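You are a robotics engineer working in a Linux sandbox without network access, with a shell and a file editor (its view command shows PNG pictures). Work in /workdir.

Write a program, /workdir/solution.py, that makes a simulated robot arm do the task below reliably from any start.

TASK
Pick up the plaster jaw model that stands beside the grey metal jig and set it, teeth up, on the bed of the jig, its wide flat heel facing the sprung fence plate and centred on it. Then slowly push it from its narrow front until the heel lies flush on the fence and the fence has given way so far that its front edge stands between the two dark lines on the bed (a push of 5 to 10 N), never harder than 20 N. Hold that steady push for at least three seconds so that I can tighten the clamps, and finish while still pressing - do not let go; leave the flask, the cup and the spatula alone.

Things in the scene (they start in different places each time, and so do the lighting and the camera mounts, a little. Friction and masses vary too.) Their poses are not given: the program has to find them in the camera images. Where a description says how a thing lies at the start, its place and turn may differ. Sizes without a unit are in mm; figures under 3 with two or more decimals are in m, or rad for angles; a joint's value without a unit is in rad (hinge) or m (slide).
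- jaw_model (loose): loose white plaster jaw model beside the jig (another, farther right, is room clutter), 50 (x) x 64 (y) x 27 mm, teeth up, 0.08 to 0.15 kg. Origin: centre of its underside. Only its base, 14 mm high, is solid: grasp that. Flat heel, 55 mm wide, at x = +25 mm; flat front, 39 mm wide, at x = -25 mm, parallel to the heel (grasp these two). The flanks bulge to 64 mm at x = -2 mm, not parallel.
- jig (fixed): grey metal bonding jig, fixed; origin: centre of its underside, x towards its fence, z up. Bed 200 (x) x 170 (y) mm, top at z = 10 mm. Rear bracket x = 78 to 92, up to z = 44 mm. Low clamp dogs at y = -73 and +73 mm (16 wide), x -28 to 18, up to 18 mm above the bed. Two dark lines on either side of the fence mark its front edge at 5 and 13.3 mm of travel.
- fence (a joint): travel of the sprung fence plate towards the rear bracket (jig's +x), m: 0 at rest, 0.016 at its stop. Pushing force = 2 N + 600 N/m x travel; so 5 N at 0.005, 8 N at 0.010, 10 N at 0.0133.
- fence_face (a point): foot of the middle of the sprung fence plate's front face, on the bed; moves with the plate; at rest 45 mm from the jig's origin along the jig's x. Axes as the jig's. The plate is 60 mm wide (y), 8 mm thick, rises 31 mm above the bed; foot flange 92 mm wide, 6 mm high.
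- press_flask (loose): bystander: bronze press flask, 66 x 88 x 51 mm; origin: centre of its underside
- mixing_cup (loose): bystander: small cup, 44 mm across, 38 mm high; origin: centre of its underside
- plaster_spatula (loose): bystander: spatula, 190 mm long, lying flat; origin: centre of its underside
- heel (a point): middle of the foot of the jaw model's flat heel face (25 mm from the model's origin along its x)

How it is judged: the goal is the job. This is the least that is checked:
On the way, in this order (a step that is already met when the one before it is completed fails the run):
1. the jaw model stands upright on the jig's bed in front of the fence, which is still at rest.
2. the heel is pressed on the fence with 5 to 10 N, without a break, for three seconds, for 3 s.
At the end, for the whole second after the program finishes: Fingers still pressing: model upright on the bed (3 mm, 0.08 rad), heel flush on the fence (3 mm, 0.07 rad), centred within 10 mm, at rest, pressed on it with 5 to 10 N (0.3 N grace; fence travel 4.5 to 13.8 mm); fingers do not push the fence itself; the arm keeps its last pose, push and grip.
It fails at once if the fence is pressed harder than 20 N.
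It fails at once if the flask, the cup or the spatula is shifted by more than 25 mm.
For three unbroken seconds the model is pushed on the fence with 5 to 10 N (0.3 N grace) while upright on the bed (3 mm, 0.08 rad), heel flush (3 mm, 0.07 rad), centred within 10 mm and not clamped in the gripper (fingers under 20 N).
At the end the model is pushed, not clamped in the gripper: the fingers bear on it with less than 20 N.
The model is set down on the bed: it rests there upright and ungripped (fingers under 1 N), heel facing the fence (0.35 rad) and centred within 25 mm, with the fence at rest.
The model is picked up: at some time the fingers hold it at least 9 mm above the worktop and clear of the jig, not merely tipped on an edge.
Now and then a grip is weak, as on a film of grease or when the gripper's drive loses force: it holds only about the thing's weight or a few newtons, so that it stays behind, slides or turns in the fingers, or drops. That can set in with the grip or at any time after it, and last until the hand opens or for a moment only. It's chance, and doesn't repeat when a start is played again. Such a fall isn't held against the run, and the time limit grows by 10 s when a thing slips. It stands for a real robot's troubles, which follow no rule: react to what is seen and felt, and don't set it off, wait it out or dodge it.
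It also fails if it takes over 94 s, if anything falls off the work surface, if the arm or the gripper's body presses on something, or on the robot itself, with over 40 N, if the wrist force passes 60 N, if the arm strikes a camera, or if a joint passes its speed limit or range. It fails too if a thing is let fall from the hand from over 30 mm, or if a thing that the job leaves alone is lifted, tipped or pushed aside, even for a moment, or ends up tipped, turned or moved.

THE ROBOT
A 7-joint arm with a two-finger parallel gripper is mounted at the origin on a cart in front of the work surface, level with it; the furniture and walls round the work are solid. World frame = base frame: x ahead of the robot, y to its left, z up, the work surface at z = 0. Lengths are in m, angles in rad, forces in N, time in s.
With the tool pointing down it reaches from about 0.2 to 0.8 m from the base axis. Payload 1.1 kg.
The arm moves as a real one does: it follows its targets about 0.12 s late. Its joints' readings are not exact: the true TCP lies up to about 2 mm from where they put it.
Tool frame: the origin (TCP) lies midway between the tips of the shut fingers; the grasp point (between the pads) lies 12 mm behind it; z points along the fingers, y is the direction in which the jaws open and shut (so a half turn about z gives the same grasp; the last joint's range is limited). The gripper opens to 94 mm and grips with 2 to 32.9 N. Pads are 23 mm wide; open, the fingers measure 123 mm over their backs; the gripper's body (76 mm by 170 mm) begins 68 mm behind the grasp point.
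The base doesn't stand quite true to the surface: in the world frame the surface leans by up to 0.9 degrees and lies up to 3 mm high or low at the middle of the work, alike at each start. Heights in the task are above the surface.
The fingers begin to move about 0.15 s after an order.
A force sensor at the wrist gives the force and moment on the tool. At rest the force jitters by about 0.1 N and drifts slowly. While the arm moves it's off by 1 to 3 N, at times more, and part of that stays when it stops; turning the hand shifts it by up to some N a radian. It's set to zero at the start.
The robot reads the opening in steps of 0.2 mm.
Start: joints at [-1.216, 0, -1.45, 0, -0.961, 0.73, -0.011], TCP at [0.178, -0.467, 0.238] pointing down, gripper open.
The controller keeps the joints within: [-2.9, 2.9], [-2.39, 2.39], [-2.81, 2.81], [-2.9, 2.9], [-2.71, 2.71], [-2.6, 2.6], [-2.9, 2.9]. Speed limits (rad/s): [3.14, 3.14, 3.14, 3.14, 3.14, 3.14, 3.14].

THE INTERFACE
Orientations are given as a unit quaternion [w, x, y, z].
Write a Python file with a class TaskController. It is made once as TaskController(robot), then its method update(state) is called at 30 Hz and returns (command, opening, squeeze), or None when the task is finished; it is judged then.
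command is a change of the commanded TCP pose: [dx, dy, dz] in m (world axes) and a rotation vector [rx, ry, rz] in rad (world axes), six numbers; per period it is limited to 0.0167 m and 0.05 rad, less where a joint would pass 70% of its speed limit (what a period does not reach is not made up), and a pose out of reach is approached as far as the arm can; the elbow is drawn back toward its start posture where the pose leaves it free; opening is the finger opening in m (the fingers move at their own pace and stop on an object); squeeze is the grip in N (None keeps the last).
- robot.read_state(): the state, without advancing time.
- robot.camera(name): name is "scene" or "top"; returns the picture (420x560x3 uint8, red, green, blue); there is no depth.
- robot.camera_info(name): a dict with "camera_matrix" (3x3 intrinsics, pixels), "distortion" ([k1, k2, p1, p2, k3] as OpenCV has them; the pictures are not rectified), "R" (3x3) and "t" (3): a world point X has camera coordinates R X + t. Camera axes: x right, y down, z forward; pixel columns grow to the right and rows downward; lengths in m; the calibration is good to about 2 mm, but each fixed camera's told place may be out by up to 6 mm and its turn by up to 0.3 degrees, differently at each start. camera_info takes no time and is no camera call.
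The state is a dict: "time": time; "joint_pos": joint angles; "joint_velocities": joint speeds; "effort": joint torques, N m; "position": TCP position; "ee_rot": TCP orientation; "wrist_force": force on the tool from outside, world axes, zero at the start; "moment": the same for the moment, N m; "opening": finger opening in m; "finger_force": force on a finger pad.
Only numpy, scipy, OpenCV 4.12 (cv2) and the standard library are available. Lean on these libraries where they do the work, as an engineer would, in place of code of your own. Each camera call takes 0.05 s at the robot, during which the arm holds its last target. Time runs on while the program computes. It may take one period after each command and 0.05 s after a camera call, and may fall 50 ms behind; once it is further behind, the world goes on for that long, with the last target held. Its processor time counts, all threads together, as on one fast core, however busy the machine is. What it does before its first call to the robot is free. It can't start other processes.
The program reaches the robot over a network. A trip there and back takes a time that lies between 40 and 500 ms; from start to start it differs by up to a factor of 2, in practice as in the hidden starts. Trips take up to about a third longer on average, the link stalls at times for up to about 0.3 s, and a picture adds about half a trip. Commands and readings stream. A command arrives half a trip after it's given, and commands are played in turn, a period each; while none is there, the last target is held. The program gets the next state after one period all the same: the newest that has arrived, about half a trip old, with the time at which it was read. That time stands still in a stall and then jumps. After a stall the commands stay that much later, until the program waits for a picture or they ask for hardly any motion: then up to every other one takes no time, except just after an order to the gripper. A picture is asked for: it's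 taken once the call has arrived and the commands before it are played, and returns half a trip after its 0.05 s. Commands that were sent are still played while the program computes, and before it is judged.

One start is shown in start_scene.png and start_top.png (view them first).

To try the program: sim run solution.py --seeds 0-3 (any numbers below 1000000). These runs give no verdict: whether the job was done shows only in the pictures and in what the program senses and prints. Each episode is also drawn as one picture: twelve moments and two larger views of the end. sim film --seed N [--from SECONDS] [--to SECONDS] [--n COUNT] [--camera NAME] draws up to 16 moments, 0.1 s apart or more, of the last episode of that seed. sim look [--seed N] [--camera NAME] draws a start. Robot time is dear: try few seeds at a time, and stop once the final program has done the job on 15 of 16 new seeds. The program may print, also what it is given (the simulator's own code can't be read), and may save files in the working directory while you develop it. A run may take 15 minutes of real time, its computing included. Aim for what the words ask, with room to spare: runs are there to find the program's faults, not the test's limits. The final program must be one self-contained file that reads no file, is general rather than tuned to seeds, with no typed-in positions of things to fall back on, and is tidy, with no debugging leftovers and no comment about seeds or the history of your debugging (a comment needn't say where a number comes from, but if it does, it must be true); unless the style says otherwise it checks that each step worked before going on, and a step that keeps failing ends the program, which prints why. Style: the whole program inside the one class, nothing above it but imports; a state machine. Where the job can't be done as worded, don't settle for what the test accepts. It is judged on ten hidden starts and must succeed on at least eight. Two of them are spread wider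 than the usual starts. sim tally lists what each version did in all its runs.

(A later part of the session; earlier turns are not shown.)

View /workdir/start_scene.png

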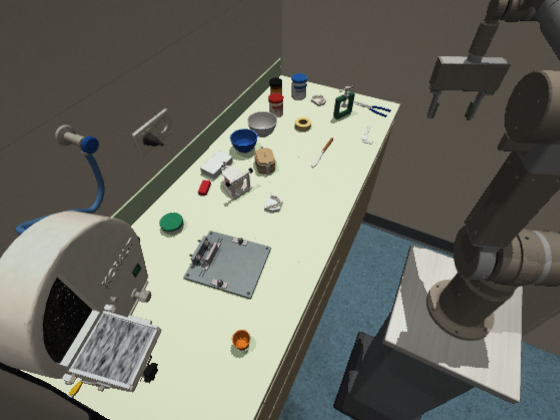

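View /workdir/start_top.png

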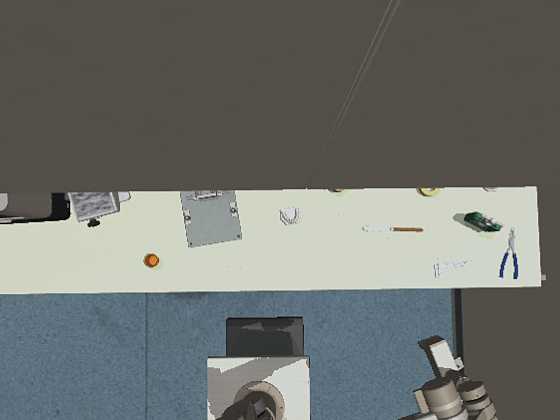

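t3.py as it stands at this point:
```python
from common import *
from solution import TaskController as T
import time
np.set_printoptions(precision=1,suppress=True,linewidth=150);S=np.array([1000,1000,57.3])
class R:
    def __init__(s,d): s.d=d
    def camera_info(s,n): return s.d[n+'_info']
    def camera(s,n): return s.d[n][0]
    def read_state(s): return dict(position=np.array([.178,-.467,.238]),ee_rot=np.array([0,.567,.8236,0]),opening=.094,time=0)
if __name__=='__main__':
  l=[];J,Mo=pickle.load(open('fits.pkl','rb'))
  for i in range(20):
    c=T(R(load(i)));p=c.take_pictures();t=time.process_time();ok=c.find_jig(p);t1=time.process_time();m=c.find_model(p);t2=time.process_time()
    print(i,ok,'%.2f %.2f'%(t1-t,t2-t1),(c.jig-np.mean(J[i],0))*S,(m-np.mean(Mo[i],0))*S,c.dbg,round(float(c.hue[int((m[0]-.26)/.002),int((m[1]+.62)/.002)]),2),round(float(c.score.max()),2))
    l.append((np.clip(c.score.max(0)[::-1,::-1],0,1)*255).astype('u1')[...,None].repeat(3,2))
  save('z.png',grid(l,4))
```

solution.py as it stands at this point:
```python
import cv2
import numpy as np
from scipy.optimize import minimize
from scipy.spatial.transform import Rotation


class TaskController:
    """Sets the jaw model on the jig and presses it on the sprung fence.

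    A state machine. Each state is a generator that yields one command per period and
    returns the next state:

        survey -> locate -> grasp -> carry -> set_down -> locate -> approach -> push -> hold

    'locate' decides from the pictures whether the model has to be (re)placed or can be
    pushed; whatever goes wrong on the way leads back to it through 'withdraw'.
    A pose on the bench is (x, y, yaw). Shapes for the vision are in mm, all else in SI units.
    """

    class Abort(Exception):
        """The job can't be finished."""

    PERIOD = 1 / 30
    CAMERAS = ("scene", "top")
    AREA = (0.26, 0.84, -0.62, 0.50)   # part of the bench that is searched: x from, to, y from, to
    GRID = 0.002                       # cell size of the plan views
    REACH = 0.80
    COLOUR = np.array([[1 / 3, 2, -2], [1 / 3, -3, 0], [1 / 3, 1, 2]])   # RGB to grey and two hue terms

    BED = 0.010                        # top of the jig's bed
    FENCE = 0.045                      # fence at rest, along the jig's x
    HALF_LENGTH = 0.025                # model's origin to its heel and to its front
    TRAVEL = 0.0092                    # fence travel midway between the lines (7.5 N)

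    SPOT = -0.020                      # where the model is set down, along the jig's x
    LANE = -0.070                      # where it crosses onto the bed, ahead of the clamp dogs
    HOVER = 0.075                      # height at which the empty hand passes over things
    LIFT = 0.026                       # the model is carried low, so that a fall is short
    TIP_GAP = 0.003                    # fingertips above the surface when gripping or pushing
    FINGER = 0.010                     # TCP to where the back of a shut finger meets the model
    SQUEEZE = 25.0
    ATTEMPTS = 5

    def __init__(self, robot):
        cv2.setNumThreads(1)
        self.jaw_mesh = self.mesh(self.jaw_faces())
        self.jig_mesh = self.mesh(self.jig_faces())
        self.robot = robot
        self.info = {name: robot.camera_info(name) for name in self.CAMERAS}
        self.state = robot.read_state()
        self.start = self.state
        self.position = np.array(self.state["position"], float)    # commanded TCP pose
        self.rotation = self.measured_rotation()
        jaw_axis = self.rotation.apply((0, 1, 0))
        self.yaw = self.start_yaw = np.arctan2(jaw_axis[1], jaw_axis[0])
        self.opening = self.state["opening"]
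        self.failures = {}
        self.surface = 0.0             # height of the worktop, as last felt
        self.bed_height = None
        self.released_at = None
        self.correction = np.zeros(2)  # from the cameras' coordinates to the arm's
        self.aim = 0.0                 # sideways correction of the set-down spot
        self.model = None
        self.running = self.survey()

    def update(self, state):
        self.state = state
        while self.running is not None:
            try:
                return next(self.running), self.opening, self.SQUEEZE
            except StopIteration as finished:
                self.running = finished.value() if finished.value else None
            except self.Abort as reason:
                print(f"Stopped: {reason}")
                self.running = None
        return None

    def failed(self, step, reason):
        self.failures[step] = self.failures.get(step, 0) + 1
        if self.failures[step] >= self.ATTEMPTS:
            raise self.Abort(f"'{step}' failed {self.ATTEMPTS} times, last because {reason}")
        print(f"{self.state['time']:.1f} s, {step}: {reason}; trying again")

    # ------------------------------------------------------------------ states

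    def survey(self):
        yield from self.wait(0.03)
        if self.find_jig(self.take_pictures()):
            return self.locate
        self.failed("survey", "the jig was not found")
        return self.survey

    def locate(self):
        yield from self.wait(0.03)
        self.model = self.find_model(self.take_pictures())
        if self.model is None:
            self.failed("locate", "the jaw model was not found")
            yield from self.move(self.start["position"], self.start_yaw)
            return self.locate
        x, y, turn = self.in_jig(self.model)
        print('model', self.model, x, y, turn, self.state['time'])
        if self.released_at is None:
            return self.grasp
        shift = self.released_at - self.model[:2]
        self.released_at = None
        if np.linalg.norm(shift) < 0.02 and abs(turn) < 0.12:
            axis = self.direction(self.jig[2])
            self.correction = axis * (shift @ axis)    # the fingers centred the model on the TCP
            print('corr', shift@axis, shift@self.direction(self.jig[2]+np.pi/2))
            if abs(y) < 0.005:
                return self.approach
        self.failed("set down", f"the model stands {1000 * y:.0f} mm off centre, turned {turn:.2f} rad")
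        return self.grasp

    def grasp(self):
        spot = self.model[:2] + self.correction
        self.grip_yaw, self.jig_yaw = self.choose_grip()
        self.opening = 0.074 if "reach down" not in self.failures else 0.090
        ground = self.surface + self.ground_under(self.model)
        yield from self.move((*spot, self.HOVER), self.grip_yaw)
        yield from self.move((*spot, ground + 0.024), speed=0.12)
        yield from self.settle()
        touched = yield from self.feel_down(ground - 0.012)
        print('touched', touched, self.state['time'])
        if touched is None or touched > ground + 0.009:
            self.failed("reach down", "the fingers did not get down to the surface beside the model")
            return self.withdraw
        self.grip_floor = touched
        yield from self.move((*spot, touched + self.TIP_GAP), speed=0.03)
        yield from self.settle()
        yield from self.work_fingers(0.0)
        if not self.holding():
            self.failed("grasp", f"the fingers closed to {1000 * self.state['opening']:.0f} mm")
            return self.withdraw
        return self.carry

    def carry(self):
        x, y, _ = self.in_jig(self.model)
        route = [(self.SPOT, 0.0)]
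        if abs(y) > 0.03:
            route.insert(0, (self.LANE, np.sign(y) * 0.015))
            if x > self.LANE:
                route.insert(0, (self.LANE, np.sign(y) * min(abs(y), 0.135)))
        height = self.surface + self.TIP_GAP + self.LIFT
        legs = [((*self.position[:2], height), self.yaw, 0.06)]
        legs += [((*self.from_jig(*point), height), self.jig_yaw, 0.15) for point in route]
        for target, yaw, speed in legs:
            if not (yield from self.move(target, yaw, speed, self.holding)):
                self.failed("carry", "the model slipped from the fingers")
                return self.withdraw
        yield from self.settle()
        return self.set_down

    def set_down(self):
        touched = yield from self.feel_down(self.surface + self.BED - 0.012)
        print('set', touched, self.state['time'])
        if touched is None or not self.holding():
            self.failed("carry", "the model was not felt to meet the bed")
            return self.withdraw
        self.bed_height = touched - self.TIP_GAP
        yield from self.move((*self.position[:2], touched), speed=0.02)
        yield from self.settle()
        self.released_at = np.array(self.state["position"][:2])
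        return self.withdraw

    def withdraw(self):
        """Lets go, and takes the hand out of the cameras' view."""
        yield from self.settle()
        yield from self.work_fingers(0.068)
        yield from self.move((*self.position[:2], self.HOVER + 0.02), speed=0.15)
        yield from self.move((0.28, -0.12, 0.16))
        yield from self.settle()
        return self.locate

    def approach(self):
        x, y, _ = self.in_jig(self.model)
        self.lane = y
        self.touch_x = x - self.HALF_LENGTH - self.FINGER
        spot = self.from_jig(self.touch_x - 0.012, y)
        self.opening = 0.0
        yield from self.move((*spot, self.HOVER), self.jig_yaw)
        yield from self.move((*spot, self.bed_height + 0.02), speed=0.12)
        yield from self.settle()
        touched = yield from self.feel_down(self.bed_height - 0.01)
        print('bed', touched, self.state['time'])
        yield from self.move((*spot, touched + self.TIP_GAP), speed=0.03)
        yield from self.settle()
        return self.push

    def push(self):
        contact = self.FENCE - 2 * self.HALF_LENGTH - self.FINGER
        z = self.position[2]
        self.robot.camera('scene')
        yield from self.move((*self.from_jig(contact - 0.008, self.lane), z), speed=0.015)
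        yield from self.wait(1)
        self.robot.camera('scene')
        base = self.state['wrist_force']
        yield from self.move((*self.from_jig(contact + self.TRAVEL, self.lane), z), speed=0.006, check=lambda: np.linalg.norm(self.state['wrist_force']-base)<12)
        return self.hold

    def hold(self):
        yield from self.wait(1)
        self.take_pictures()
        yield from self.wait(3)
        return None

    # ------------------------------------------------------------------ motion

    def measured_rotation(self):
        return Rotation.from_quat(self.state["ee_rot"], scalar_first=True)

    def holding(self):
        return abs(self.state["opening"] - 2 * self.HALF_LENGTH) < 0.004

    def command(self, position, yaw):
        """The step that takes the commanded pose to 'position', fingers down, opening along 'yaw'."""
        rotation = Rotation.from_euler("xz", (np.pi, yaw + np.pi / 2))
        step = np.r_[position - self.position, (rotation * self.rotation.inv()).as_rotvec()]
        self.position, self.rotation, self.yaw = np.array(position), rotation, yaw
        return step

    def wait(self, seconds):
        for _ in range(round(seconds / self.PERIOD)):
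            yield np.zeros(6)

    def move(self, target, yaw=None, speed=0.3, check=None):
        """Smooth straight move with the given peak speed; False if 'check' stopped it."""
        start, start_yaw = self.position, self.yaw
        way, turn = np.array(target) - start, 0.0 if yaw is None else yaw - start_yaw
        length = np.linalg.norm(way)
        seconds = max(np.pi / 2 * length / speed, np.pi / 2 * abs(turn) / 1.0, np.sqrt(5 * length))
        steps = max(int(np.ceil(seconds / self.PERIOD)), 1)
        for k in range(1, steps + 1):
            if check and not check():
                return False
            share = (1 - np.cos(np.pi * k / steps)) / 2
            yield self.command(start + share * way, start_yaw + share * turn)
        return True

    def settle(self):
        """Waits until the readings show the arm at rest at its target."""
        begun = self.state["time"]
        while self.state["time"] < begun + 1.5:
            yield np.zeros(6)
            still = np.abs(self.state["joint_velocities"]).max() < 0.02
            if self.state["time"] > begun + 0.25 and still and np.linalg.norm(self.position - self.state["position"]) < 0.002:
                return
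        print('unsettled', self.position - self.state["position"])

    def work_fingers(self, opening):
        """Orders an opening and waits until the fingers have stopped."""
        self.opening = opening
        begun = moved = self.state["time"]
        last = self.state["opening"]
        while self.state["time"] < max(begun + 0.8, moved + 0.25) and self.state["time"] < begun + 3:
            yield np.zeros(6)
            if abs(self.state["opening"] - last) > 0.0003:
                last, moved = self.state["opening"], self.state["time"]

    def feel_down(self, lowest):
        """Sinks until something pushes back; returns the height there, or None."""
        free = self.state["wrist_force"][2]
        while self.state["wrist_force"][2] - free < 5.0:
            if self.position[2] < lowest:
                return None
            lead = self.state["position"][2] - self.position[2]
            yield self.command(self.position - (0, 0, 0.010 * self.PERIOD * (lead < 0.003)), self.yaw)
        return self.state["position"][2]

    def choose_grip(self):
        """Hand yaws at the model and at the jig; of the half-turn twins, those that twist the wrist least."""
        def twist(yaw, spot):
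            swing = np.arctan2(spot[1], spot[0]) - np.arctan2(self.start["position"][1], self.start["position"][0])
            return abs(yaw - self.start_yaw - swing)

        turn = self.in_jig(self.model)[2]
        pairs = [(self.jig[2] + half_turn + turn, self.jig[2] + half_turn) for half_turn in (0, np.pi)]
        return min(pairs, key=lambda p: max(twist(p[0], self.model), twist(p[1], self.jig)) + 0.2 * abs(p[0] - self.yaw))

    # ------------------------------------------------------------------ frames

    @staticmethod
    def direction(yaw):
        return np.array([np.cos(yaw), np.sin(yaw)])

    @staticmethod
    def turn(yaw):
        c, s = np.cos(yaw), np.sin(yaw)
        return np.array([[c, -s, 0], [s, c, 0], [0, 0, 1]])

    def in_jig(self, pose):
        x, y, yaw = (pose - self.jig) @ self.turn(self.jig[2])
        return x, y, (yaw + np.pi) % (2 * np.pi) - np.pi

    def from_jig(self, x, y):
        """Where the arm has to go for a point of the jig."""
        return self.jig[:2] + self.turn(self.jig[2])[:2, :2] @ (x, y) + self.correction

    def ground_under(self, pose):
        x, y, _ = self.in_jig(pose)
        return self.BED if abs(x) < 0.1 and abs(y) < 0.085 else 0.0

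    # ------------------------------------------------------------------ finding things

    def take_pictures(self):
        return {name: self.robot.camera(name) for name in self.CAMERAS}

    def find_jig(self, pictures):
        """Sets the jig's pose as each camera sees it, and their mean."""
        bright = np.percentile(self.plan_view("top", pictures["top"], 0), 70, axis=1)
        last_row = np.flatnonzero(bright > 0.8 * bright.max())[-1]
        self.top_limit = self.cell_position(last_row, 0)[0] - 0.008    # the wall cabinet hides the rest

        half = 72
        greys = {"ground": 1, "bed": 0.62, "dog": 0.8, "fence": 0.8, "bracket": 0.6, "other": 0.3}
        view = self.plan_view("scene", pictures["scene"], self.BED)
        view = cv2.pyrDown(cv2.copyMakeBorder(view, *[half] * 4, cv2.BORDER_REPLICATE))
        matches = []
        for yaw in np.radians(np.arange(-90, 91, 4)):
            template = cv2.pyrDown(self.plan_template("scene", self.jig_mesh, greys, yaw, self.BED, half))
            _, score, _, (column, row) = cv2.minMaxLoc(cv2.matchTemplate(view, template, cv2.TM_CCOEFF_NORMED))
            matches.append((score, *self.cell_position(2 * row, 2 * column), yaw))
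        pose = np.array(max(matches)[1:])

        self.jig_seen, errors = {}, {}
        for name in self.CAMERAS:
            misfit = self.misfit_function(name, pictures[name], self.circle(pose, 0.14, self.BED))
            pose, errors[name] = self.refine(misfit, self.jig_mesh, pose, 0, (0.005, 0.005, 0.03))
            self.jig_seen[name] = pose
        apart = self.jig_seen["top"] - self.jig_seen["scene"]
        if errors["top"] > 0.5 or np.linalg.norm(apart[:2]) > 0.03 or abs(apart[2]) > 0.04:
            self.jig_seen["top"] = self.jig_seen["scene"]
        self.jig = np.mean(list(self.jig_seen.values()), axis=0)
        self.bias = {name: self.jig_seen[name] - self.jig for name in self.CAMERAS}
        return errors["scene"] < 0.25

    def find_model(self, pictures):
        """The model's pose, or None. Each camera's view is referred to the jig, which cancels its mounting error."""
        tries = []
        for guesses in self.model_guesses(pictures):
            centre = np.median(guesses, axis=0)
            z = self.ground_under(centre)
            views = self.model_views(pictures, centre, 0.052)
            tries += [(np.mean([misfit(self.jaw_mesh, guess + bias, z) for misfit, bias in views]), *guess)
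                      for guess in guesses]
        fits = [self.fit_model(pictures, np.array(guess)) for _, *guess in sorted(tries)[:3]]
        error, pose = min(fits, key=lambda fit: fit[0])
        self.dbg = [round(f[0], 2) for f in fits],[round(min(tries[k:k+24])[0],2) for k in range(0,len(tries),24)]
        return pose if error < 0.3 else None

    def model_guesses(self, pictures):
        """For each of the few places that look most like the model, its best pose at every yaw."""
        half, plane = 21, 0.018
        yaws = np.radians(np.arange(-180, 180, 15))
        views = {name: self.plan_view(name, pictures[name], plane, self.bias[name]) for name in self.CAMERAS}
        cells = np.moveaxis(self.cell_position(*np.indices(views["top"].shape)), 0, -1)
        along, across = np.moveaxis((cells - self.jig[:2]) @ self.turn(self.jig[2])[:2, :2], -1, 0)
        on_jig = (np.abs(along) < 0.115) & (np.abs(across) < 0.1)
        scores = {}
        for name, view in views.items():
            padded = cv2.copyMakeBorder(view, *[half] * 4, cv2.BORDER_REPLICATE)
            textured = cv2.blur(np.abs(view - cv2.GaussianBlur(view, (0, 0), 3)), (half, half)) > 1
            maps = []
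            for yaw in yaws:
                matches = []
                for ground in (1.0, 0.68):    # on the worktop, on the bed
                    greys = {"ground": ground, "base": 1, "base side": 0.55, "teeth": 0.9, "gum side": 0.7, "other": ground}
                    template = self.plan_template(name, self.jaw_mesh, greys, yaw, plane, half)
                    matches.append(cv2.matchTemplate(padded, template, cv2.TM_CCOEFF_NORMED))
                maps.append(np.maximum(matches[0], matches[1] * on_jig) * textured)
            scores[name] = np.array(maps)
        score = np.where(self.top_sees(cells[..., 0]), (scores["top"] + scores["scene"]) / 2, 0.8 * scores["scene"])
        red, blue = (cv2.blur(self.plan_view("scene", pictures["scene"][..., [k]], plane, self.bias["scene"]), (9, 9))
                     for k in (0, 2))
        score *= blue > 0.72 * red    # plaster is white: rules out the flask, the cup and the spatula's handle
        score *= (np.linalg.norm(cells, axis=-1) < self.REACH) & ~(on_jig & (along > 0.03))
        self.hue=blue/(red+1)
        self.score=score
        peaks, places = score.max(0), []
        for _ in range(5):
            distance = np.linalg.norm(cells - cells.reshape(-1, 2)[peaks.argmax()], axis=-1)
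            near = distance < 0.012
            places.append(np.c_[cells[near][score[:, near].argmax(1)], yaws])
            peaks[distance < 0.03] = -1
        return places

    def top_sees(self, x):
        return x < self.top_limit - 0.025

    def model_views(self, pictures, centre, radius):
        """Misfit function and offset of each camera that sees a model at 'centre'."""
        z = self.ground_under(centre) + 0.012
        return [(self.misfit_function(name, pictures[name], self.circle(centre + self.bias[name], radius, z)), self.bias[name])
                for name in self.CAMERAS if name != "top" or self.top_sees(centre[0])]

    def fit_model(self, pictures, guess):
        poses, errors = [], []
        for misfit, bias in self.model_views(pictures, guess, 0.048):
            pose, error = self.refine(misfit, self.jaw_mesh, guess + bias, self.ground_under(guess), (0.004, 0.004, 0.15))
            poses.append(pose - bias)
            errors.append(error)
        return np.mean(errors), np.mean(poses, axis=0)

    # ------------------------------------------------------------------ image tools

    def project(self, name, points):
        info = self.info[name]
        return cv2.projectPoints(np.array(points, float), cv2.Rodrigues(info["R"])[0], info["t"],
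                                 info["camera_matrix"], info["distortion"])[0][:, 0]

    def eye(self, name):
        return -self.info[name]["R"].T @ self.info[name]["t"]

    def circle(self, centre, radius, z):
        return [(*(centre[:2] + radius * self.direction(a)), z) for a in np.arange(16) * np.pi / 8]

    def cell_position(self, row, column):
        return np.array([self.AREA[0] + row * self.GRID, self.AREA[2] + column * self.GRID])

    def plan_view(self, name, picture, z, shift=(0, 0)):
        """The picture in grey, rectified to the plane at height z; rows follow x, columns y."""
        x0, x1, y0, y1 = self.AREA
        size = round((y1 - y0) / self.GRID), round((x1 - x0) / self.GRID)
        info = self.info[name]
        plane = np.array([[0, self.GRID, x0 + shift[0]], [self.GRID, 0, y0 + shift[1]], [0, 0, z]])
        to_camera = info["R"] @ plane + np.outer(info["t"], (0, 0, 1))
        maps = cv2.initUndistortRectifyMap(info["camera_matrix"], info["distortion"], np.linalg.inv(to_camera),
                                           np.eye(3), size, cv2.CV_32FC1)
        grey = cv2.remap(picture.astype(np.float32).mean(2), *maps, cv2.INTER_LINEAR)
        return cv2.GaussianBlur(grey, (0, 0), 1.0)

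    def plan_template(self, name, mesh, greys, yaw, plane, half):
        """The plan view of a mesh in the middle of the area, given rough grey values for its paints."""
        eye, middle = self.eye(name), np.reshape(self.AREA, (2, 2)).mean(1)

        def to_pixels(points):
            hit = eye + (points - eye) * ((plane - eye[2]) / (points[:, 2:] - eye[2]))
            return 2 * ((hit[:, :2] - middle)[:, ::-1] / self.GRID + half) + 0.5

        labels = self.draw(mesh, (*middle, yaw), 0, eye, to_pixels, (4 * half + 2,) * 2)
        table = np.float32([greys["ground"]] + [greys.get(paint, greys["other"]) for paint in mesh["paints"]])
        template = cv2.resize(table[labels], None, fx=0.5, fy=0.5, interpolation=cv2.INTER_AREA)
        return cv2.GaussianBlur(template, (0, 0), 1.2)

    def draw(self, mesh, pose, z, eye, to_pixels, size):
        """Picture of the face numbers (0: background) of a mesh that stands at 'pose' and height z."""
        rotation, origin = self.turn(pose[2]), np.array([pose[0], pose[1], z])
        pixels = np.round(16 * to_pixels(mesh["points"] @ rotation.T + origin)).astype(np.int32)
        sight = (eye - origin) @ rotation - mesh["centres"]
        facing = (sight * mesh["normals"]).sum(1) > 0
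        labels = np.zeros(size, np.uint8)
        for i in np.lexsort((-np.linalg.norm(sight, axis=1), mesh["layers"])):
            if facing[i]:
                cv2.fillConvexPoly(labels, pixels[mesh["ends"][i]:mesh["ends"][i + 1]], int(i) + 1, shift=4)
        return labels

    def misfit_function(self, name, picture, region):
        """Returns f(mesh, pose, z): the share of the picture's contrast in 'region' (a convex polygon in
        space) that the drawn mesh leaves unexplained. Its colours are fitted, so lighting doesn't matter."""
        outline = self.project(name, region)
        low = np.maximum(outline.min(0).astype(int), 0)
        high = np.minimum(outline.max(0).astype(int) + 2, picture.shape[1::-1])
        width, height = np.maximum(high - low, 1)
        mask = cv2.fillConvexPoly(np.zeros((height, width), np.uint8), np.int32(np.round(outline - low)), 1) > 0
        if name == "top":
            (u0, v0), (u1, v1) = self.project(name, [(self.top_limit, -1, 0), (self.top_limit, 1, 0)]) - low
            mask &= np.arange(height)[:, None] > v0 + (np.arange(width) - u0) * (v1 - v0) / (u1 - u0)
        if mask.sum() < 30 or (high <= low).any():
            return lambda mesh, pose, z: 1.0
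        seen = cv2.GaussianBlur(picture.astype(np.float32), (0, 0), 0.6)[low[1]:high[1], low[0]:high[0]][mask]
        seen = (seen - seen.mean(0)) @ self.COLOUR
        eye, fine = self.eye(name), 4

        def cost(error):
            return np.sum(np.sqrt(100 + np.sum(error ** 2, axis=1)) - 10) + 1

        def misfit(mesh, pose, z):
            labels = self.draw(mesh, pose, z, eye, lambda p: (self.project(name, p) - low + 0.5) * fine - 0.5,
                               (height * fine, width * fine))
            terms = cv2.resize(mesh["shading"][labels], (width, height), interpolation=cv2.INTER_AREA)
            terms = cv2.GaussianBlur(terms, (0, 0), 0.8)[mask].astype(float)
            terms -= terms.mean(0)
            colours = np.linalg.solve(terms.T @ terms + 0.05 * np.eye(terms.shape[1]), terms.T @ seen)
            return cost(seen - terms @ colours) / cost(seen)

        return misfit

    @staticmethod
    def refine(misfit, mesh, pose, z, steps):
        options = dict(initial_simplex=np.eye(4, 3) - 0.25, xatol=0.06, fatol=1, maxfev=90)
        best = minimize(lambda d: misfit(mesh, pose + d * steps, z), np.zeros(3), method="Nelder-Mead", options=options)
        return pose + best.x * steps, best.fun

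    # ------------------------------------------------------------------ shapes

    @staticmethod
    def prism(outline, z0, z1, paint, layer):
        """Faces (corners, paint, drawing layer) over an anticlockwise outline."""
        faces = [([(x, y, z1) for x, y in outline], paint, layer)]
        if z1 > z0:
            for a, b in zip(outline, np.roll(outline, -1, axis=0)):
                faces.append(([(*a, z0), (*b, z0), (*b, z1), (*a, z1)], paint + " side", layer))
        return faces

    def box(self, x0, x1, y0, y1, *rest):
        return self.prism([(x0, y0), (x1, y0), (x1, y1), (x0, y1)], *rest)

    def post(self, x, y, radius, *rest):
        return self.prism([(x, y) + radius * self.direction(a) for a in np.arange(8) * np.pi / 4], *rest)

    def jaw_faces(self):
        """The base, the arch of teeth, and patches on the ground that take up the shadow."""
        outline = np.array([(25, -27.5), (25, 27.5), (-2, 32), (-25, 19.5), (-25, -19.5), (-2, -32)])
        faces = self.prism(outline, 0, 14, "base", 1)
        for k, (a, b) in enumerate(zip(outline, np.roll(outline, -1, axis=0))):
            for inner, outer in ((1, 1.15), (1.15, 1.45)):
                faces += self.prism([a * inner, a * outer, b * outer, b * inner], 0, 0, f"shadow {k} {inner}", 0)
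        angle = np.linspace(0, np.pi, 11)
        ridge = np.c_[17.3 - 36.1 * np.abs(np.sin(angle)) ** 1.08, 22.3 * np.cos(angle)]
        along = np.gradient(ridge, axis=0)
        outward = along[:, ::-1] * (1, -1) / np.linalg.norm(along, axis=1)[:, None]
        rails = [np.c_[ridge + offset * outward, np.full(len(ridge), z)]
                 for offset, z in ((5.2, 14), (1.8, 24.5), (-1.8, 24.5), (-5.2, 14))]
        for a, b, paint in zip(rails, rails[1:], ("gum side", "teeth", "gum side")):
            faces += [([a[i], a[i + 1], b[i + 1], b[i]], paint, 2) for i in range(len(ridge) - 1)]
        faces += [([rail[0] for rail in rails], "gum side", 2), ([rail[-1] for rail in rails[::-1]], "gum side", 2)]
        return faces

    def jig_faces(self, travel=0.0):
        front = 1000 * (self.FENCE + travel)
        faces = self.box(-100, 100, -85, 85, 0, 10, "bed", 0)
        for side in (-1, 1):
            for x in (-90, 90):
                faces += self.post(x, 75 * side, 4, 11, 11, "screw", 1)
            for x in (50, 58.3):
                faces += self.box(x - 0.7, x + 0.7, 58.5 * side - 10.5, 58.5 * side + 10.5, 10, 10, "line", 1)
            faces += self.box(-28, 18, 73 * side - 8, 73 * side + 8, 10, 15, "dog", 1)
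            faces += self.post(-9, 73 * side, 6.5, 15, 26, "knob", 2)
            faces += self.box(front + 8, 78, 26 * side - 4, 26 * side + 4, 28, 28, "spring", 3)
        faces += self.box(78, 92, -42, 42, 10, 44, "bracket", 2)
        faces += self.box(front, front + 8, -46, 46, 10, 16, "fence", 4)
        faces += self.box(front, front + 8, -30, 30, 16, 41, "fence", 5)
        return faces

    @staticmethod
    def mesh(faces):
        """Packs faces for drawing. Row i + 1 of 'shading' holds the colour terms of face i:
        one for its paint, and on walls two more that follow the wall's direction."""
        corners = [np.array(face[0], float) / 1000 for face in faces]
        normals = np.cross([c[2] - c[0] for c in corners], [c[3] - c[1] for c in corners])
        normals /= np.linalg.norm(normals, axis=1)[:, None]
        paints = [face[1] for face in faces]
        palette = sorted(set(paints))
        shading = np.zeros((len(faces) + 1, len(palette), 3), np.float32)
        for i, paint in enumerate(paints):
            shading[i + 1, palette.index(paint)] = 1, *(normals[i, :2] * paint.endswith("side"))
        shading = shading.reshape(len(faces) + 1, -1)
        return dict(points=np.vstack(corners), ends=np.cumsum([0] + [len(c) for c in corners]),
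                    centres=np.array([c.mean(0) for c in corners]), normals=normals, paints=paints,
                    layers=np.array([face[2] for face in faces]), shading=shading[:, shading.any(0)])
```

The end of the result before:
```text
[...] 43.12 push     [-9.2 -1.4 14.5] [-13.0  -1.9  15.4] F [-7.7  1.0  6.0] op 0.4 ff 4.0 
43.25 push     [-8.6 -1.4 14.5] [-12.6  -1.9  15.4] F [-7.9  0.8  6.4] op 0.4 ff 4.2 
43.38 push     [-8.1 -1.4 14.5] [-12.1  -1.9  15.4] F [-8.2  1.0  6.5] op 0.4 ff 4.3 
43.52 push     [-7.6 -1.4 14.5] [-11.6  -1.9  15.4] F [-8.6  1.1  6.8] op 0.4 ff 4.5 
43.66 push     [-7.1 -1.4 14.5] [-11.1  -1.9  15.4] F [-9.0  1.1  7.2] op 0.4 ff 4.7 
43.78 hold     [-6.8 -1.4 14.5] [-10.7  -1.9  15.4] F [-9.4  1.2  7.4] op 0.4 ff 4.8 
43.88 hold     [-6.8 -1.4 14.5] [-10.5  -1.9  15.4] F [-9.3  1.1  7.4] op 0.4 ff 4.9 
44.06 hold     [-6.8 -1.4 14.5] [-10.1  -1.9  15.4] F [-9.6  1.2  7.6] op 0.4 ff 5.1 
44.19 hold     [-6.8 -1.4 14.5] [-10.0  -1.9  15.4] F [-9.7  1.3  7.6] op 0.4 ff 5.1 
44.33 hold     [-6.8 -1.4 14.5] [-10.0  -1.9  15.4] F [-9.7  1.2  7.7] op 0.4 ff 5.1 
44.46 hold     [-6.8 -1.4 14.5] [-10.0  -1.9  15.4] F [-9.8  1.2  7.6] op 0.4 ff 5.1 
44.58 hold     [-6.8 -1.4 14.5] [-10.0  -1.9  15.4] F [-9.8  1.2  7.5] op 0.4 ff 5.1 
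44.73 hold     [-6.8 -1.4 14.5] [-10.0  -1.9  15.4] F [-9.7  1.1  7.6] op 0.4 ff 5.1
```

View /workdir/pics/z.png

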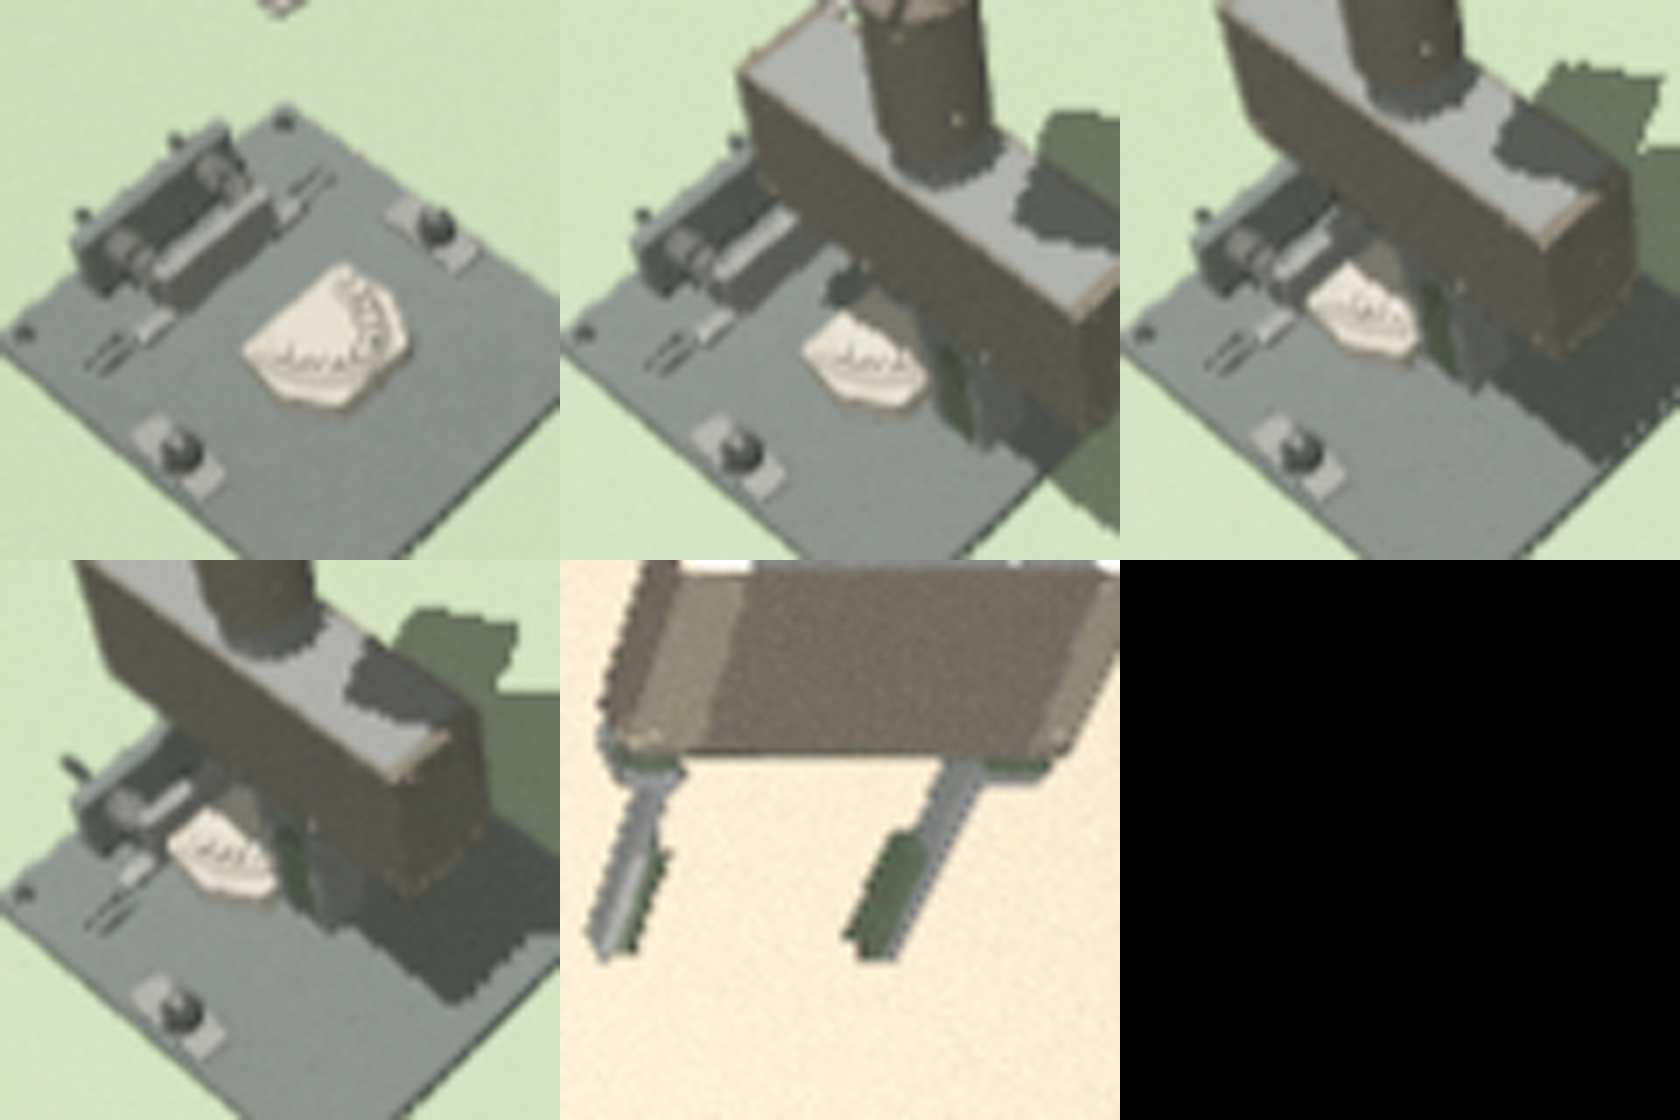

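```bash
cd /workdir; python3 - <<'E'
s=open('solution.py').read()
a=s.index("    SPOT = ");b=s.index("    # ------------------------------------------------------------------ frames")
s=s[:a]+'''    SPOT = -0.020                      # where the model is set down, along the jig's x
    LANE = -0.070                      # where it crosses onto the bed, ahead of the clamp dogs
    HOVER = 0.080                      # height at which the empty hand passes over things
    LIFT = 0.025                       # the model is carried low, so that a fall is short
    TIP_GAP = 0.0035                   # fingertips above the surface when gripping or pushing
    FINGER = 0.015                     # TCP to the back of a shut finger, which does the pushing
    SQUEEZE = 25.0
    HOLD_TIME = 4.0
    ATTEMPTS = 4

    def __init__(self, robot):
        cv2.setNumThreads(1)
        self.jaw_mesh = self.mesh(self.jaw_faces())
        self.jig_mesh = self.mesh(self.jig_faces())
        self.fence_meshes = {travel: self.mesh(self.jig_faces(travel)) for travel in np.arange(-3, 17, 0.5) / 1000}
        self.robot = robot
        self.info = {name: robot.camera_info(name) for name in self.CAMERAS}
        self.state = robot.read_state()

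        self.position = self.home = np.array(self.state["position"], float)    # commanded TCP pose
        self.rotation = Rotation.from_quat(self.state["ee_rot"], scalar_first=True)
        finger_axis = self.rotation.apply((0, 1, 0))
        self.yaw = self.home_yaw = np.arctan2(finger_axis[1], finger_axis[0])
        self.opening = self.state["opening"]

        self.surface = 0.0             # height of the worktop, as last felt
        self.correction = np.zeros(2)  # from the cameras' coordinates to the arm's
        self.released_at = None        # TCP position at which the model was set down
        self.failures = {}
        self.running = self.survey()

    def update(self, state):
        self.state = state
        while self.running is not None:
            try:
                return next(self.running), self.opening, self.SQUEEZE
            except StopIteration as finished:
                self.running = finished.value() if finished.value else None
            except self.Abort as reason:
                print(f"Stopped: {reason}")
                self.running = None
        return None

    def failed(self, step, reason):
        self.failures[step] = self.failures.get(step, 0) + 1
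        if self.failures[step] >= self.ATTEMPTS:
            raise self.Abort(f"'{step}' failed {self.ATTEMPTS} times, last because {reason}")
        print(f"{self.state['time']:.1f} s, {step}: {reason}; trying again")

    # ------------------------------------------------------------------ states

    def survey(self):
        """Finds the jig, and notes how its fence looks at rest."""
        yield from self.wait(self.PERIOD)
        pictures = self.take_pictures()
        if not self.find_jig(pictures):
            self.failed("survey", "the jig was not found")
            return self.survey
        self.fence_zero = self.see_fence(pictures["scene"])
        return self.locate

    def locate(self):
        """Finds the model, and checks it if it has just been set down."""
        yield from self.wait(self.PERIOD)
        self.model = self.find_model(self.take_pictures())
        if self.model is None:
            self.failed("locate", "no upright jaw model was found")
            return self.locate
        x, y, turn = self.in_jig(self.model)
        print('DBG model', np.round([x, y, turn],4), self.state['time'], np.round(self.dbg[0],2))
        if self.released_at is None:
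            return self.grasp
        shift = self.released_at[:2] - self.model[:2]
        if np.linalg.norm(shift) < 0.02 and abs(turn) < 0.1 and abs(y) < 0.005:
            axis = self.direction(self.jig[2])
            self.correction = axis * (shift @ axis)    # along this axis the fingers centred the model on the TCP
            print('DBG corr', round(shift@axis,4))
            return self.approach
        self.released_at = None
        self.failed("set down", f"the model stands {1000 * y:.0f} mm off centre, turned by {turn:.2f} rad")
        return self.grasp

    def grasp(self):
        """Grips the base by its heel and front, with the fingertips just clear of the surface."""
        grip_yaw, self.jig_yaw = self.choose_grip()
        self.opening = 0.088 if "reach down" in self.failures else 0.074
        spot = self.model[:2] + self.correction
        ground = self.surface + self.ground_under(self.model, margin=0.045)
        yield from self.move((*spot, self.HOVER), grip_yaw)
        yield from self.move((*spot, ground + 0.022), speed=0.12, check=self.unhindered)
        yield from self.settle()
        floor = yield from self.feel_down(self.surface - 0.012)
        print('DBG floor', spot.round(3), floor, self.state['time'])
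        if floor is None or floor > ground + 0.009:
            self.failed("reach down", "the fingers did not get down to the surface beside the model")
            return self.withdraw
        if not self.ground_under(self.model, margin=0.045):
            self.surface = floor
        if not (yield from self.stand_off(floor)):
            self.failed("reach down", "the fingertips did not come free of the surface")
            return self.withdraw
        yield from self.work_fingers(0.0)
        if not self.holding():
            self.failed("grasp", f"the fingers closed to {1000 * self.state['opening']:.0f} mm")
            return self.withdraw
        return self.carry

    def carry(self):
        """Lifts the model and takes it round the clamp dogs to its spot in front of the fence."""
        x, y, _ = self.in_jig(self.model)
        route = [(self.SPOT, 0.0)]
        if abs(y) > 0.03:
            route.insert(0, (self.LANE, np.sign(y) * 0.02))
        if abs(y) > 0.06:
            route.insert(0, (self.LANE, np.clip(y, -0.135, 0.135)))
        height = self.surface + self.TIP_GAP + self.LIFT
        legs = [((*self.position[:2], height), self.yaw, 0.06)]
        legs += [((*self.from_jig(*point), height), self.jig_yaw, 0.18) for point in route]
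        for target, yaw, speed in legs:
            if not (yield from self.move(target, yaw, speed, lambda: self.holding() and self.unhindered())):
                break
        yield from self.settle()
        if not self.holding():
            self.failed("carry", "the model slipped from the fingers")
            return self.withdraw
        if np.linalg.norm(self.position - legs[-1][0]) > 0.001:
            self.failed("carry", "the model caught on something or shifted in the fingers")
        return self.set_down

    def set_down(self):
        """Lowers the model until it is felt to stand."""
        height = yield from self.feel_down(self.surface - 0.008, loaded=True)
        print('DBG set', height, self.state['time'])
        if height is None or not self.holding():
            self.failed("carry", "the model was lost while it was lowered")
            return self.withdraw
        yield from self.move((*self.position[:2], height + 0.001), speed=0.05)
        yield from self.settle()
        self.released_at = np.array(self.state["position"])
        return self.withdraw

    def withdraw(self):
        """Lets go, and takes the hand out of the cameras' view."""
        if self.opening == 0 and self.state["opening"] > 0.02:
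            yield from self.work_fingers(self.state["opening"] + 0.007)    # no wider: the tips may be on the surface
        yield from self.move((*self.position[:2], self.HOVER), speed=0.15)
        yield from self.move(self.home, np.clip(self.yaw, self.home_yaw - 1.5, self.home_yaw + 1.5))
        yield from self.settle()
        return self.locate

    def approach(self):
        """Brings the shut fingers down in front of the model."""
        x, self.push_y, _ = self.in_jig(self.model)
        self.push_start = x - self.HALF_LENGTH - self.FINGER - 0.010
        spot, height = self.from_jig(self.push_start, self.push_y), self.released_at[2]
        self.released_at = None
        self.opening = 0.0
        yield from self.move((*spot, self.HOVER), self.jig_yaw)
        yield from self.move((*spot, height + 0.008), speed=0.1, check=self.unhindered)
        yield from self.settle()
        floor = yield from self.feel_down(self.surface + self.BED - 0.012)
        print('DBG bed', floor, self.state['time'])
        if floor is None or floor > height + 0.004 or not (yield from self.stand_off(floor)):
            self.failed("approach", "the fingers did not get down to the bed in front of the model")
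            return self.withdraw
        return self.push

    def push(self):
        """Slides the model up to the fence, then creeps on until the fence is midway between the lines."""
        self.fence_felt_at = None
        expected = self.FENCE - 2 * self.HALF_LENGTH - self.FINGER
        yield from self.push_to(expected - 0.005, 0.02, lambda: self.state["finger_force"] < 1.5)
        while self.pusher_x() < (self.fence_felt_at or expected) + self.TRAVEL - 0.0015 and self.push_force() < 14:
            if self.state["finger_force"] < 0.7:
                self.fence_felt_at = None
            elif self.fence_felt_at is None:
                self.fence_felt_at = self.pusher_x()
            if self.in_jig_x(self.position) > expected + self.TRAVEL + 0.012:
                break
            yield self.command(self.position + (*(0.004 * self.PERIOD * self.direction(self.jig[2])), 0), self.yaw)

        for _ in range(4):
            yield from self.wait(0.7)
            if self.fence_felt_at is None or abs(self.fence_felt_at - expected) > 0.006:
                break
            travels = (self.pusher_x() - expected, self.pusher_x() - self.fence_felt_at,
                       self.see_fence(self.robot.camera("scene")) - self.fence_zero)
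            print('DBG travel', np.round(np.array(travels)*1000,1), round(self.push_force(),1), self.state['wrist_force'].round(1), round(self.state['finger_force'],1), self.state['time'])
            short = self.TRAVEL - np.median(travels)
            if abs(short) < 0.0012:
                return self.hold
            yield from self.push_to(self.in_jig_x(self.position) + short, 0.004, lambda: short < 0 or self.push_force() < 16)
        self.failed("push", "the fence did not give way as expected")
        return self.back_off

    def hold(self):
        """Keeps still, and finishes while pressing."""
        begun, place, force = self.state["time"], self.pusher_x(), self.state["finger_force"]
        while self.state["time"] < begun + self.HOLD_TIME:
            yield np.zeros(6)
            if abs(self.pusher_x() - place) > 0.002 or self.state["finger_force"] < 0.5 * force:
                self.failed("hold", "the push did not stay steady")
                return self.back_off
        print('DBG end', round((self.pusher_x()-place)*1000,2), self.see_fence(self.robot.camera("scene")) - self.fence_zero, self.state['finger_force'])
        return None

    def back_off(self):
        """Eases the fence back to rest, so that the model can be placed anew."""
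        yield from self.push_to(self.in_jig_x(self.position) - 0.025, 0.015)
        return self.withdraw

    # ------------------------------------------------------------------ feeling

    def holding(self):
        return abs(self.state["opening"] - 2 * self.HALF_LENGTH) < 0.004

    def unhindered(self):
        return np.linalg.norm(self.state["wrist_force"]) < 15

    def pusher_x(self):
        return self.in_jig_x(self.state["position"])

    def push_force(self):
        return (self.free_force - self.state["wrist_force"])[:2] @ self.direction(self.jig[2])

    def feel_down(self, lowest, loaded=False):
        """Sinks until the fingertips, or the model in them, meet something; returns the height there, or None."""
        free = self.state["wrist_force"][2]
        while self.state["wrist_force"][2] - free < (3.5 if loaded else 8) and (loaded or self.state["finger_force"] < 0.4):
            if self.position[2] < lowest or (loaded and not self.holding()):
                return None
            ahead = self.state["position"][2] - self.position[2] > 0.003    # bounds the overshoot when the link stalls
            yield self.command(self.position - (0, 0, 0 if ahead else 0.01 * self.PERIOD), self.yaw)
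            if ahead and self.state["time"] > self.moved_at + 2:
                break
        return self.state["position"][2]

    def stand_off(self, floor):
        """From touching 'floor' to hanging just above it. The joints stick under load, so it first lifts well clear."""
        for rise in (0.009, 0.015):
            yield from self.move((*self.position[:2], floor + rise), speed=0.08)
            yield from self.settle()
            if self.state["position"][2] > floor + 0.002:
                break
        yield from self.move((*self.position[:2], floor + self.TIP_GAP), speed=0.025)
        yield from self.settle()
        self.free_force = self.state["wrist_force"]
        print('DBG gap', round((self.state['position'][2]-floor)*1000,1))
        return self.state["finger_force"] < 0.4

    # ------------------------------------------------------------------ moving

    def command(self, position, yaw):
        """The step that takes the commanded pose to 'position', fingers down and opening along 'yaw'."""
        rotation = Rotation.from_euler("xz", (np.pi, yaw + np.pi / 2))
        step = np.r_[position - self.position, (rotation * self.rotation.inv()).as_rotvec()]
        if step[:3].any():
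            self.moved_at = self.state["time"]
        self.position, self.rotation, self.yaw = np.array(position), rotation, yaw
        return step

    def wait(self, seconds):
        for _ in range(round(seconds / self.PERIOD)):
            yield np.zeros(6)

    def move(self, target, yaw=None, speed=0.38, check=None):
        """Smooth straight move with the given peak speed; False if 'check' stopped it."""
        start, start_yaw = self.position, self.yaw
        way, turn = np.array(target) - start, 0.0 if yaw is None else yaw - start_yaw
        length = np.linalg.norm(way)
        seconds = max(np.pi / 2 * length / speed, np.pi / 2 * abs(turn) / 1.1, np.sqrt(5 * length))
        steps = max(int(np.ceil(seconds / self.PERIOD)), 1)
        for k in range(1, steps + 1):
            if check and not check():
                return False
            share = (1 - np.cos(np.pi * k / steps)) / 2
            yield self.command(start + share * way, start_yaw + share * turn)
        return True

    def push_to(self, x, speed, check=None):
        yield from self.move((*self.from_jig(x, self.push_y), self.position[2]), speed=speed, check=check)

    def settle(self):
        """Waits until the readings show the arm at rest near its target, for 1.2 s at most."""
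        begun = self.state["time"]
        while self.state["time"] < begun + 1.2:
            yield np.zeros(6)
            still = np.abs(self.state["joint_velocities"]).max() < 0.02
            there = np.linalg.norm(self.position - self.state["position"]) < 0.002
            if still and there and self.state["time"] > begun + 0.3:
                return
        print('DBG unsettled', self.state['time'], ((self.position - self.state["position"])*1000).round(1))

    def work_fingers(self, opening):
        """Orders an opening and waits until the fingers have stopped."""
        self.opening = opening
        begun, last, moved = self.state["time"], self.state["opening"], None
        while self.state["time"] < (begun + 1.5 if moved is None else min(moved + 0.3, begun + 3)):
            yield np.zeros(6)
            if abs(self.state["opening"] - last) > 0.0005:
                last, moved = self.state["opening"], self.state["time"]

    def choose_grip(self):
        """Hand yaws at the model and at the jig: of the half-turn twins, the nearest that suits the last joint."""
        def twist(yaw, spot):
            swing = np.arctan2(spot[1], spot[0]) - np.arctan2(self.home[1], self.home[0])
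            return abs(yaw - self.home_yaw - swing)

        turn = self.in_jig(self.model)[2]
        pairs = [(self.jig[2] + k * np.pi + turn - lap, self.jig[2] + k * np.pi)
                 for k in (0, 1) for lap in (0, 2 * np.pi * np.sign(turn))]
        return min(pairs, key=lambda p: max(twist(p[0], self.model), twist(p[1], self.jig), 2.45) + 0.01 * abs(p[0] - self.yaw))

'''+s[b:]
s=s.replace('''    def ground_under(self, pose):
        x, y, _ = self.in_jig(pose)
        return self.BED if abs(x) < 0.1 and abs(y) < 0.085 else 0.0
''','''    def in_jig_x(self, position):
        """A position of the arm, along the jig's x."""
        return (position[:2] - self.correction - self.jig[:2]) @ self.direction(self.jig[2])

    def ground_under(self, pose, margin=0.0):
        x, y, _ = self.in_jig(pose)
        return self.BED if abs(x) < 0.1 + margin and abs(y) < 0.085 + margin else 0.0
''')
s=s.replace('''    def find_model(self''','''    def see_fence(self, picture):
        """The fence's travel, from the left end of its flange and the two lines there."""
        pose = self.jig_seen["scene"]
        corners = [(0.038, 0.033), (0.070, 0.033), (0.070, 0.070), (0.038, 0.070)]
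        region = [self.turn(pose[2]) @ (x, y, 0.014) + (*pose[:2], 0) for x, y in corners]
        misfit = self.misfit_function("scene", picture, region)
        return min(self.fence_meshes, key=lambda travel: misfit(self.fence_meshes[travel], pose, 0))

    def find_model(self''')
s=s.replace('''        score *= blue > 0.72 * red    # plaster is white: rules out the flask, the cup and the spatula's handle
''','''        brownish = np.uint8(blue < 0.7 * red)    # the flask, the cup, the spatula's handle
        score *= cv2.distanceTransform(1 - brownish, cv2.DIST_L2, 3) * self.GRID > 0.025
''').replace("        self.hue=blue/(red+1)\n","")
s=s.replace('''            tries += [(np.mean([misfit(self.jaw_mesh, guess + bias, z) for misfit, bias in views]), *guess)
                      for guess in guesses]
        fits = [self.fit_model(pictures, np.array(guess)) for _, *guess in sorted(tries)[:3]]
        error, pose = min(fits, key=lambda fit: fit[0])
        self.dbg = [round(f[0], 2) for f in fits],[round(min(tries[k:k+24])[0],2) for k in range(0,len(tries),24)]
''','''            tries += [(np.mean([misfit(self.jaw_mesh, guess + bias, z) for misfit, bias in views]), likeness, guess)
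                      for guess in guesses]
        tries.sort(key=lambda t: t[0] - t[1])
        fits = [(*self.fit_model(pictures, guess), likeness) for _, likeness, guess in tries[:4]]
        error, pose, _ = min(fits, key=lambda fit: fit[0] - fit[2])
        self.dbg = [round(f[0], 2) for f in fits],sorted({(round(float(l),2),round(min(t[0] for t in tries if t[1]==l),2)) for _,l,_ in tries})[::-1]
''').replace("for guesses in self.model_guesses","for likeness, guesses in self.model_guesses").replace("places.append(np.c_[cells[near][score[:, near].argmax(1)], yaws])","places.append((peaks.max(), np.c_[cells[near][score[:, near].argmax(1)], yaws]))").replace("For each of the few places that look most like the model, its best pose at every yaw.","For each of the few places that look most like the model: how much so, and its best pose at every yaw.")
open('solution.py','w').write(s)
s=open('t3.py').read()
s=s.replace("round(float(c.hue[int((m[0]-.26)/.002),int((m[1]+.62)/.002)]),2),round(float(c.score.max()),2)","c.see_fence(p['scene'])")
open('t3.py','w').write(s)
E
export OMP_NUM_THREADS=1 OPENBLAS_NUM_THREADS=1; python3 t3.py | sed 's/np.float64//g;s/[()]//g'
python3 - <<'E'
from t3 import *
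d=pickle.load(open('logs/000.pkl','rb'))
c=T(R(load(0)));c.find_jig(c.take_pictures())
print([c.see_fence(p) for t,n,p in d['pics'] if n=='scene'])
i=c.info['scene'];e=c.eye('scene');r=i['R'].T@np.linalg.inv(i['camera_matrix'])@[252,117,1];print('wrist top',e+r*(0.07-e[1])/r[1])
E
```

```text
0 True 1.25 1.81 [-0.1 -0.1 -0. ] [0.4 0.1 0.3] [0.07, 0.07, 0.23, 0.07], [0.71, 0.1, 0.52, 0.29, 0.51, 0.46, 0.49, 0.51, 0.46, 0.55] 0.0005
1 True 1.20 1.92 [-0.3 -0.   0. ] [ 0.5 -0.   0.1] [0.09, 0.09, 0.09, 0.32], [0.8, 0.18, 0.54, 0.54, 0.5, 0.41, 0.5, 0.36, 0.49, 0.31] 0.0
2 True 1.21 1.39 [0.6 0.  0.1] [-0.4 -0.6  3.8] [0.11, 0.11, 0.12, 0.14], [0.6, 0.21, 0.51, 0.17, 0.5, 0.4, 0.49, 0.28, 0.48, 0.49] -0.0005
3 True 1.22 1.99 [ 0.1 -0.   0. ] [ 0.  -0.2  0.5] [0.07, 0.07, 0.07, 0.07], [0.78, 0.14, 0.53, 0.4, 0.5, 0.45, 0.5, 0.34, 0.46, 0.49] -0.0005
4 True 1.09 1.98 [ 0.2  0.  -0.1] [-0.   0.1  0.5] [0.17, 0.17, 0.17, 0.17], [0.77, 0.28, 0.53, 0.41, 0.5, 0.38, 0.47, 0.62, 0.47, 0.37] -0.0005
5 True 1.40 2.00 [ 0.1 -0.  -0.1] [-0.3  0.3  0.4] [0.14, 0.15, 0.14, 0.46], [0.74, 0.26, 0.54, 0.41, 0.53, 0.73, 0.46, 0.38, 0.45, 0.57] 0.0065
6 True 0.94 1.90 [ 0.   0.  -0.1] [ 0.6  0.3 -0.4] [0.12, 0.12, 0.12, 0.12], [0.85, 0.25, 0.55, 0.4, 0.54, 0.66, 0.5, 0.49, 0.49, 0.38] 0.0
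7 True 1.24 1.97 [0.1 0.2 0.1] [-0.1  0.3 -0.1] [0.11, 0.11, 0.11, 0.11], [0.88, 0.18, 0.54, 0.57, 0.54, 0.53, 0.53, 0.39, 0.51, 0.37] 0.0
8 True 1.09 1.96 [-0.1  0.  -0. ] [-0.1  0.3  0.2] [0.16, 0.16, 0.16, 0.16], [0.75, 0.27, 0.53, 0.38, 0.5, 0.37, 0.5, 0.27] -0.0005
9 True 1.01 1.69 [-0.3  0.7  0.2] [ 0.9 -0.2  1.3] [0.12, 0.12, 0.12, 0.43], [0.8, 0.22, 0.53, 0.41, 0.5, 0.39, 0.49, 0.68, 0.49, 0.29] 0.0005
10 True 1.09 1.20 [ 0.2  0.2 -0.1] [-0.7 -0.3  0.1] [0.08, 0.08, 0.09, 0.09], [0.65, 0.12, 0.55, 0.39, 0.55, 0.13, 0.5, 0.23, 0.48, 0.33] 0.0145
11 True 1.08 1.40 [-0.1  0.2  0.1] [ 4.8  4.9 -1.5] [0.12, 0.12, 0.11, 0.33], [0.64, 0.3, 0.55, 0.32, 0.52, 0.47, 0.5, 0.44, 0.47, 0.44] 0.001
12 True 0.95 1.31 [ 0.3 -0.1  0.1] [-0.2  0.3 -1.2] [0.1, 0.09, 0.1, 0.39], [0.8, 0.15, 0.54, 0.13, 0.5, 0.4, 0.49, 0.24, 0.48, 0.53] -0.0005
13 True 1.09 1.38 [ 0.1 -0.1 -0.1] [ 0.  -0.1 -0.5] [0.07, 0.07, 0.07, 0.26], [0.77, 0.11, 0.53, 0.39, 0.5, 0.54, 0.5, 0.26, 0.46, 0.3] 0.0
14 True 0.80 1.30 [ 0.1 -0.  -0.1] [-1.2 -0.7  0.6] [0.08, 0.08, 0.08, 0.3], [0.6, 0.11, 0.52, 0.55, 0.51, 0.48, 0.51, 0.39, 0.49, 0.24] -0.001
15 True 0.84 1.32 [-0. -0. -0.] [-0.4 -0.1 -0.2] [0.15, 0.16, 0.15, 0.13], [0.84, 0.26, 0.58, 0.62, 0.55, 0.39, 0.54, 0.14, 0.51, 0.55] -0.0005
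16 True 1.00 1.20 [-0.  -0.   0.1] [ 0.4 -0.4  0.1] [0.13, 0.13, 0.08, 0.13], [0.77, 0.22, 0.55, 0.55, 0.52, 0.61, 0.52, 0.38, 0.5, 0.14] -0.0005
17 True 0.84 1.46 [ 0.1 -0.1  0. ] [0.5 0.3 0.3] [0.09, 0.09, 0.09, 0.33], [0.78, 0.17, 0.52, 0.53, 0.49, 0.37, 0.48, 0.46, 0.48, 0.36] 0.0005
18 True 1.21 1.41 [0.3 0.2 0. ] [0.4 0.4 0.2] [0.08, 0.08, 0.08, 0.08], [0.72, 0.11, 0.52, 0.48, 0.51, 0.4, 0.48, 0.4, 0.48, 0.22] -0.0005
19 True 0.90 1.48 [-0.   0.  -0.2] [0.8 0.  0.6] [0.09, 0.08, 0.08, 0.08], [0.8, 0.13, 0.54, 0.35, 0.48, 0.28, 0.47, 0.49, 0.46, 0.59] -0.001
[np.float64(0.0005), np.float64(0.0005), np.float64(0.0005), np.float64(0.0005), np.float64(0.0005), np.float64(0.011)]
wrist top [0.5 0.1 0.5]
```

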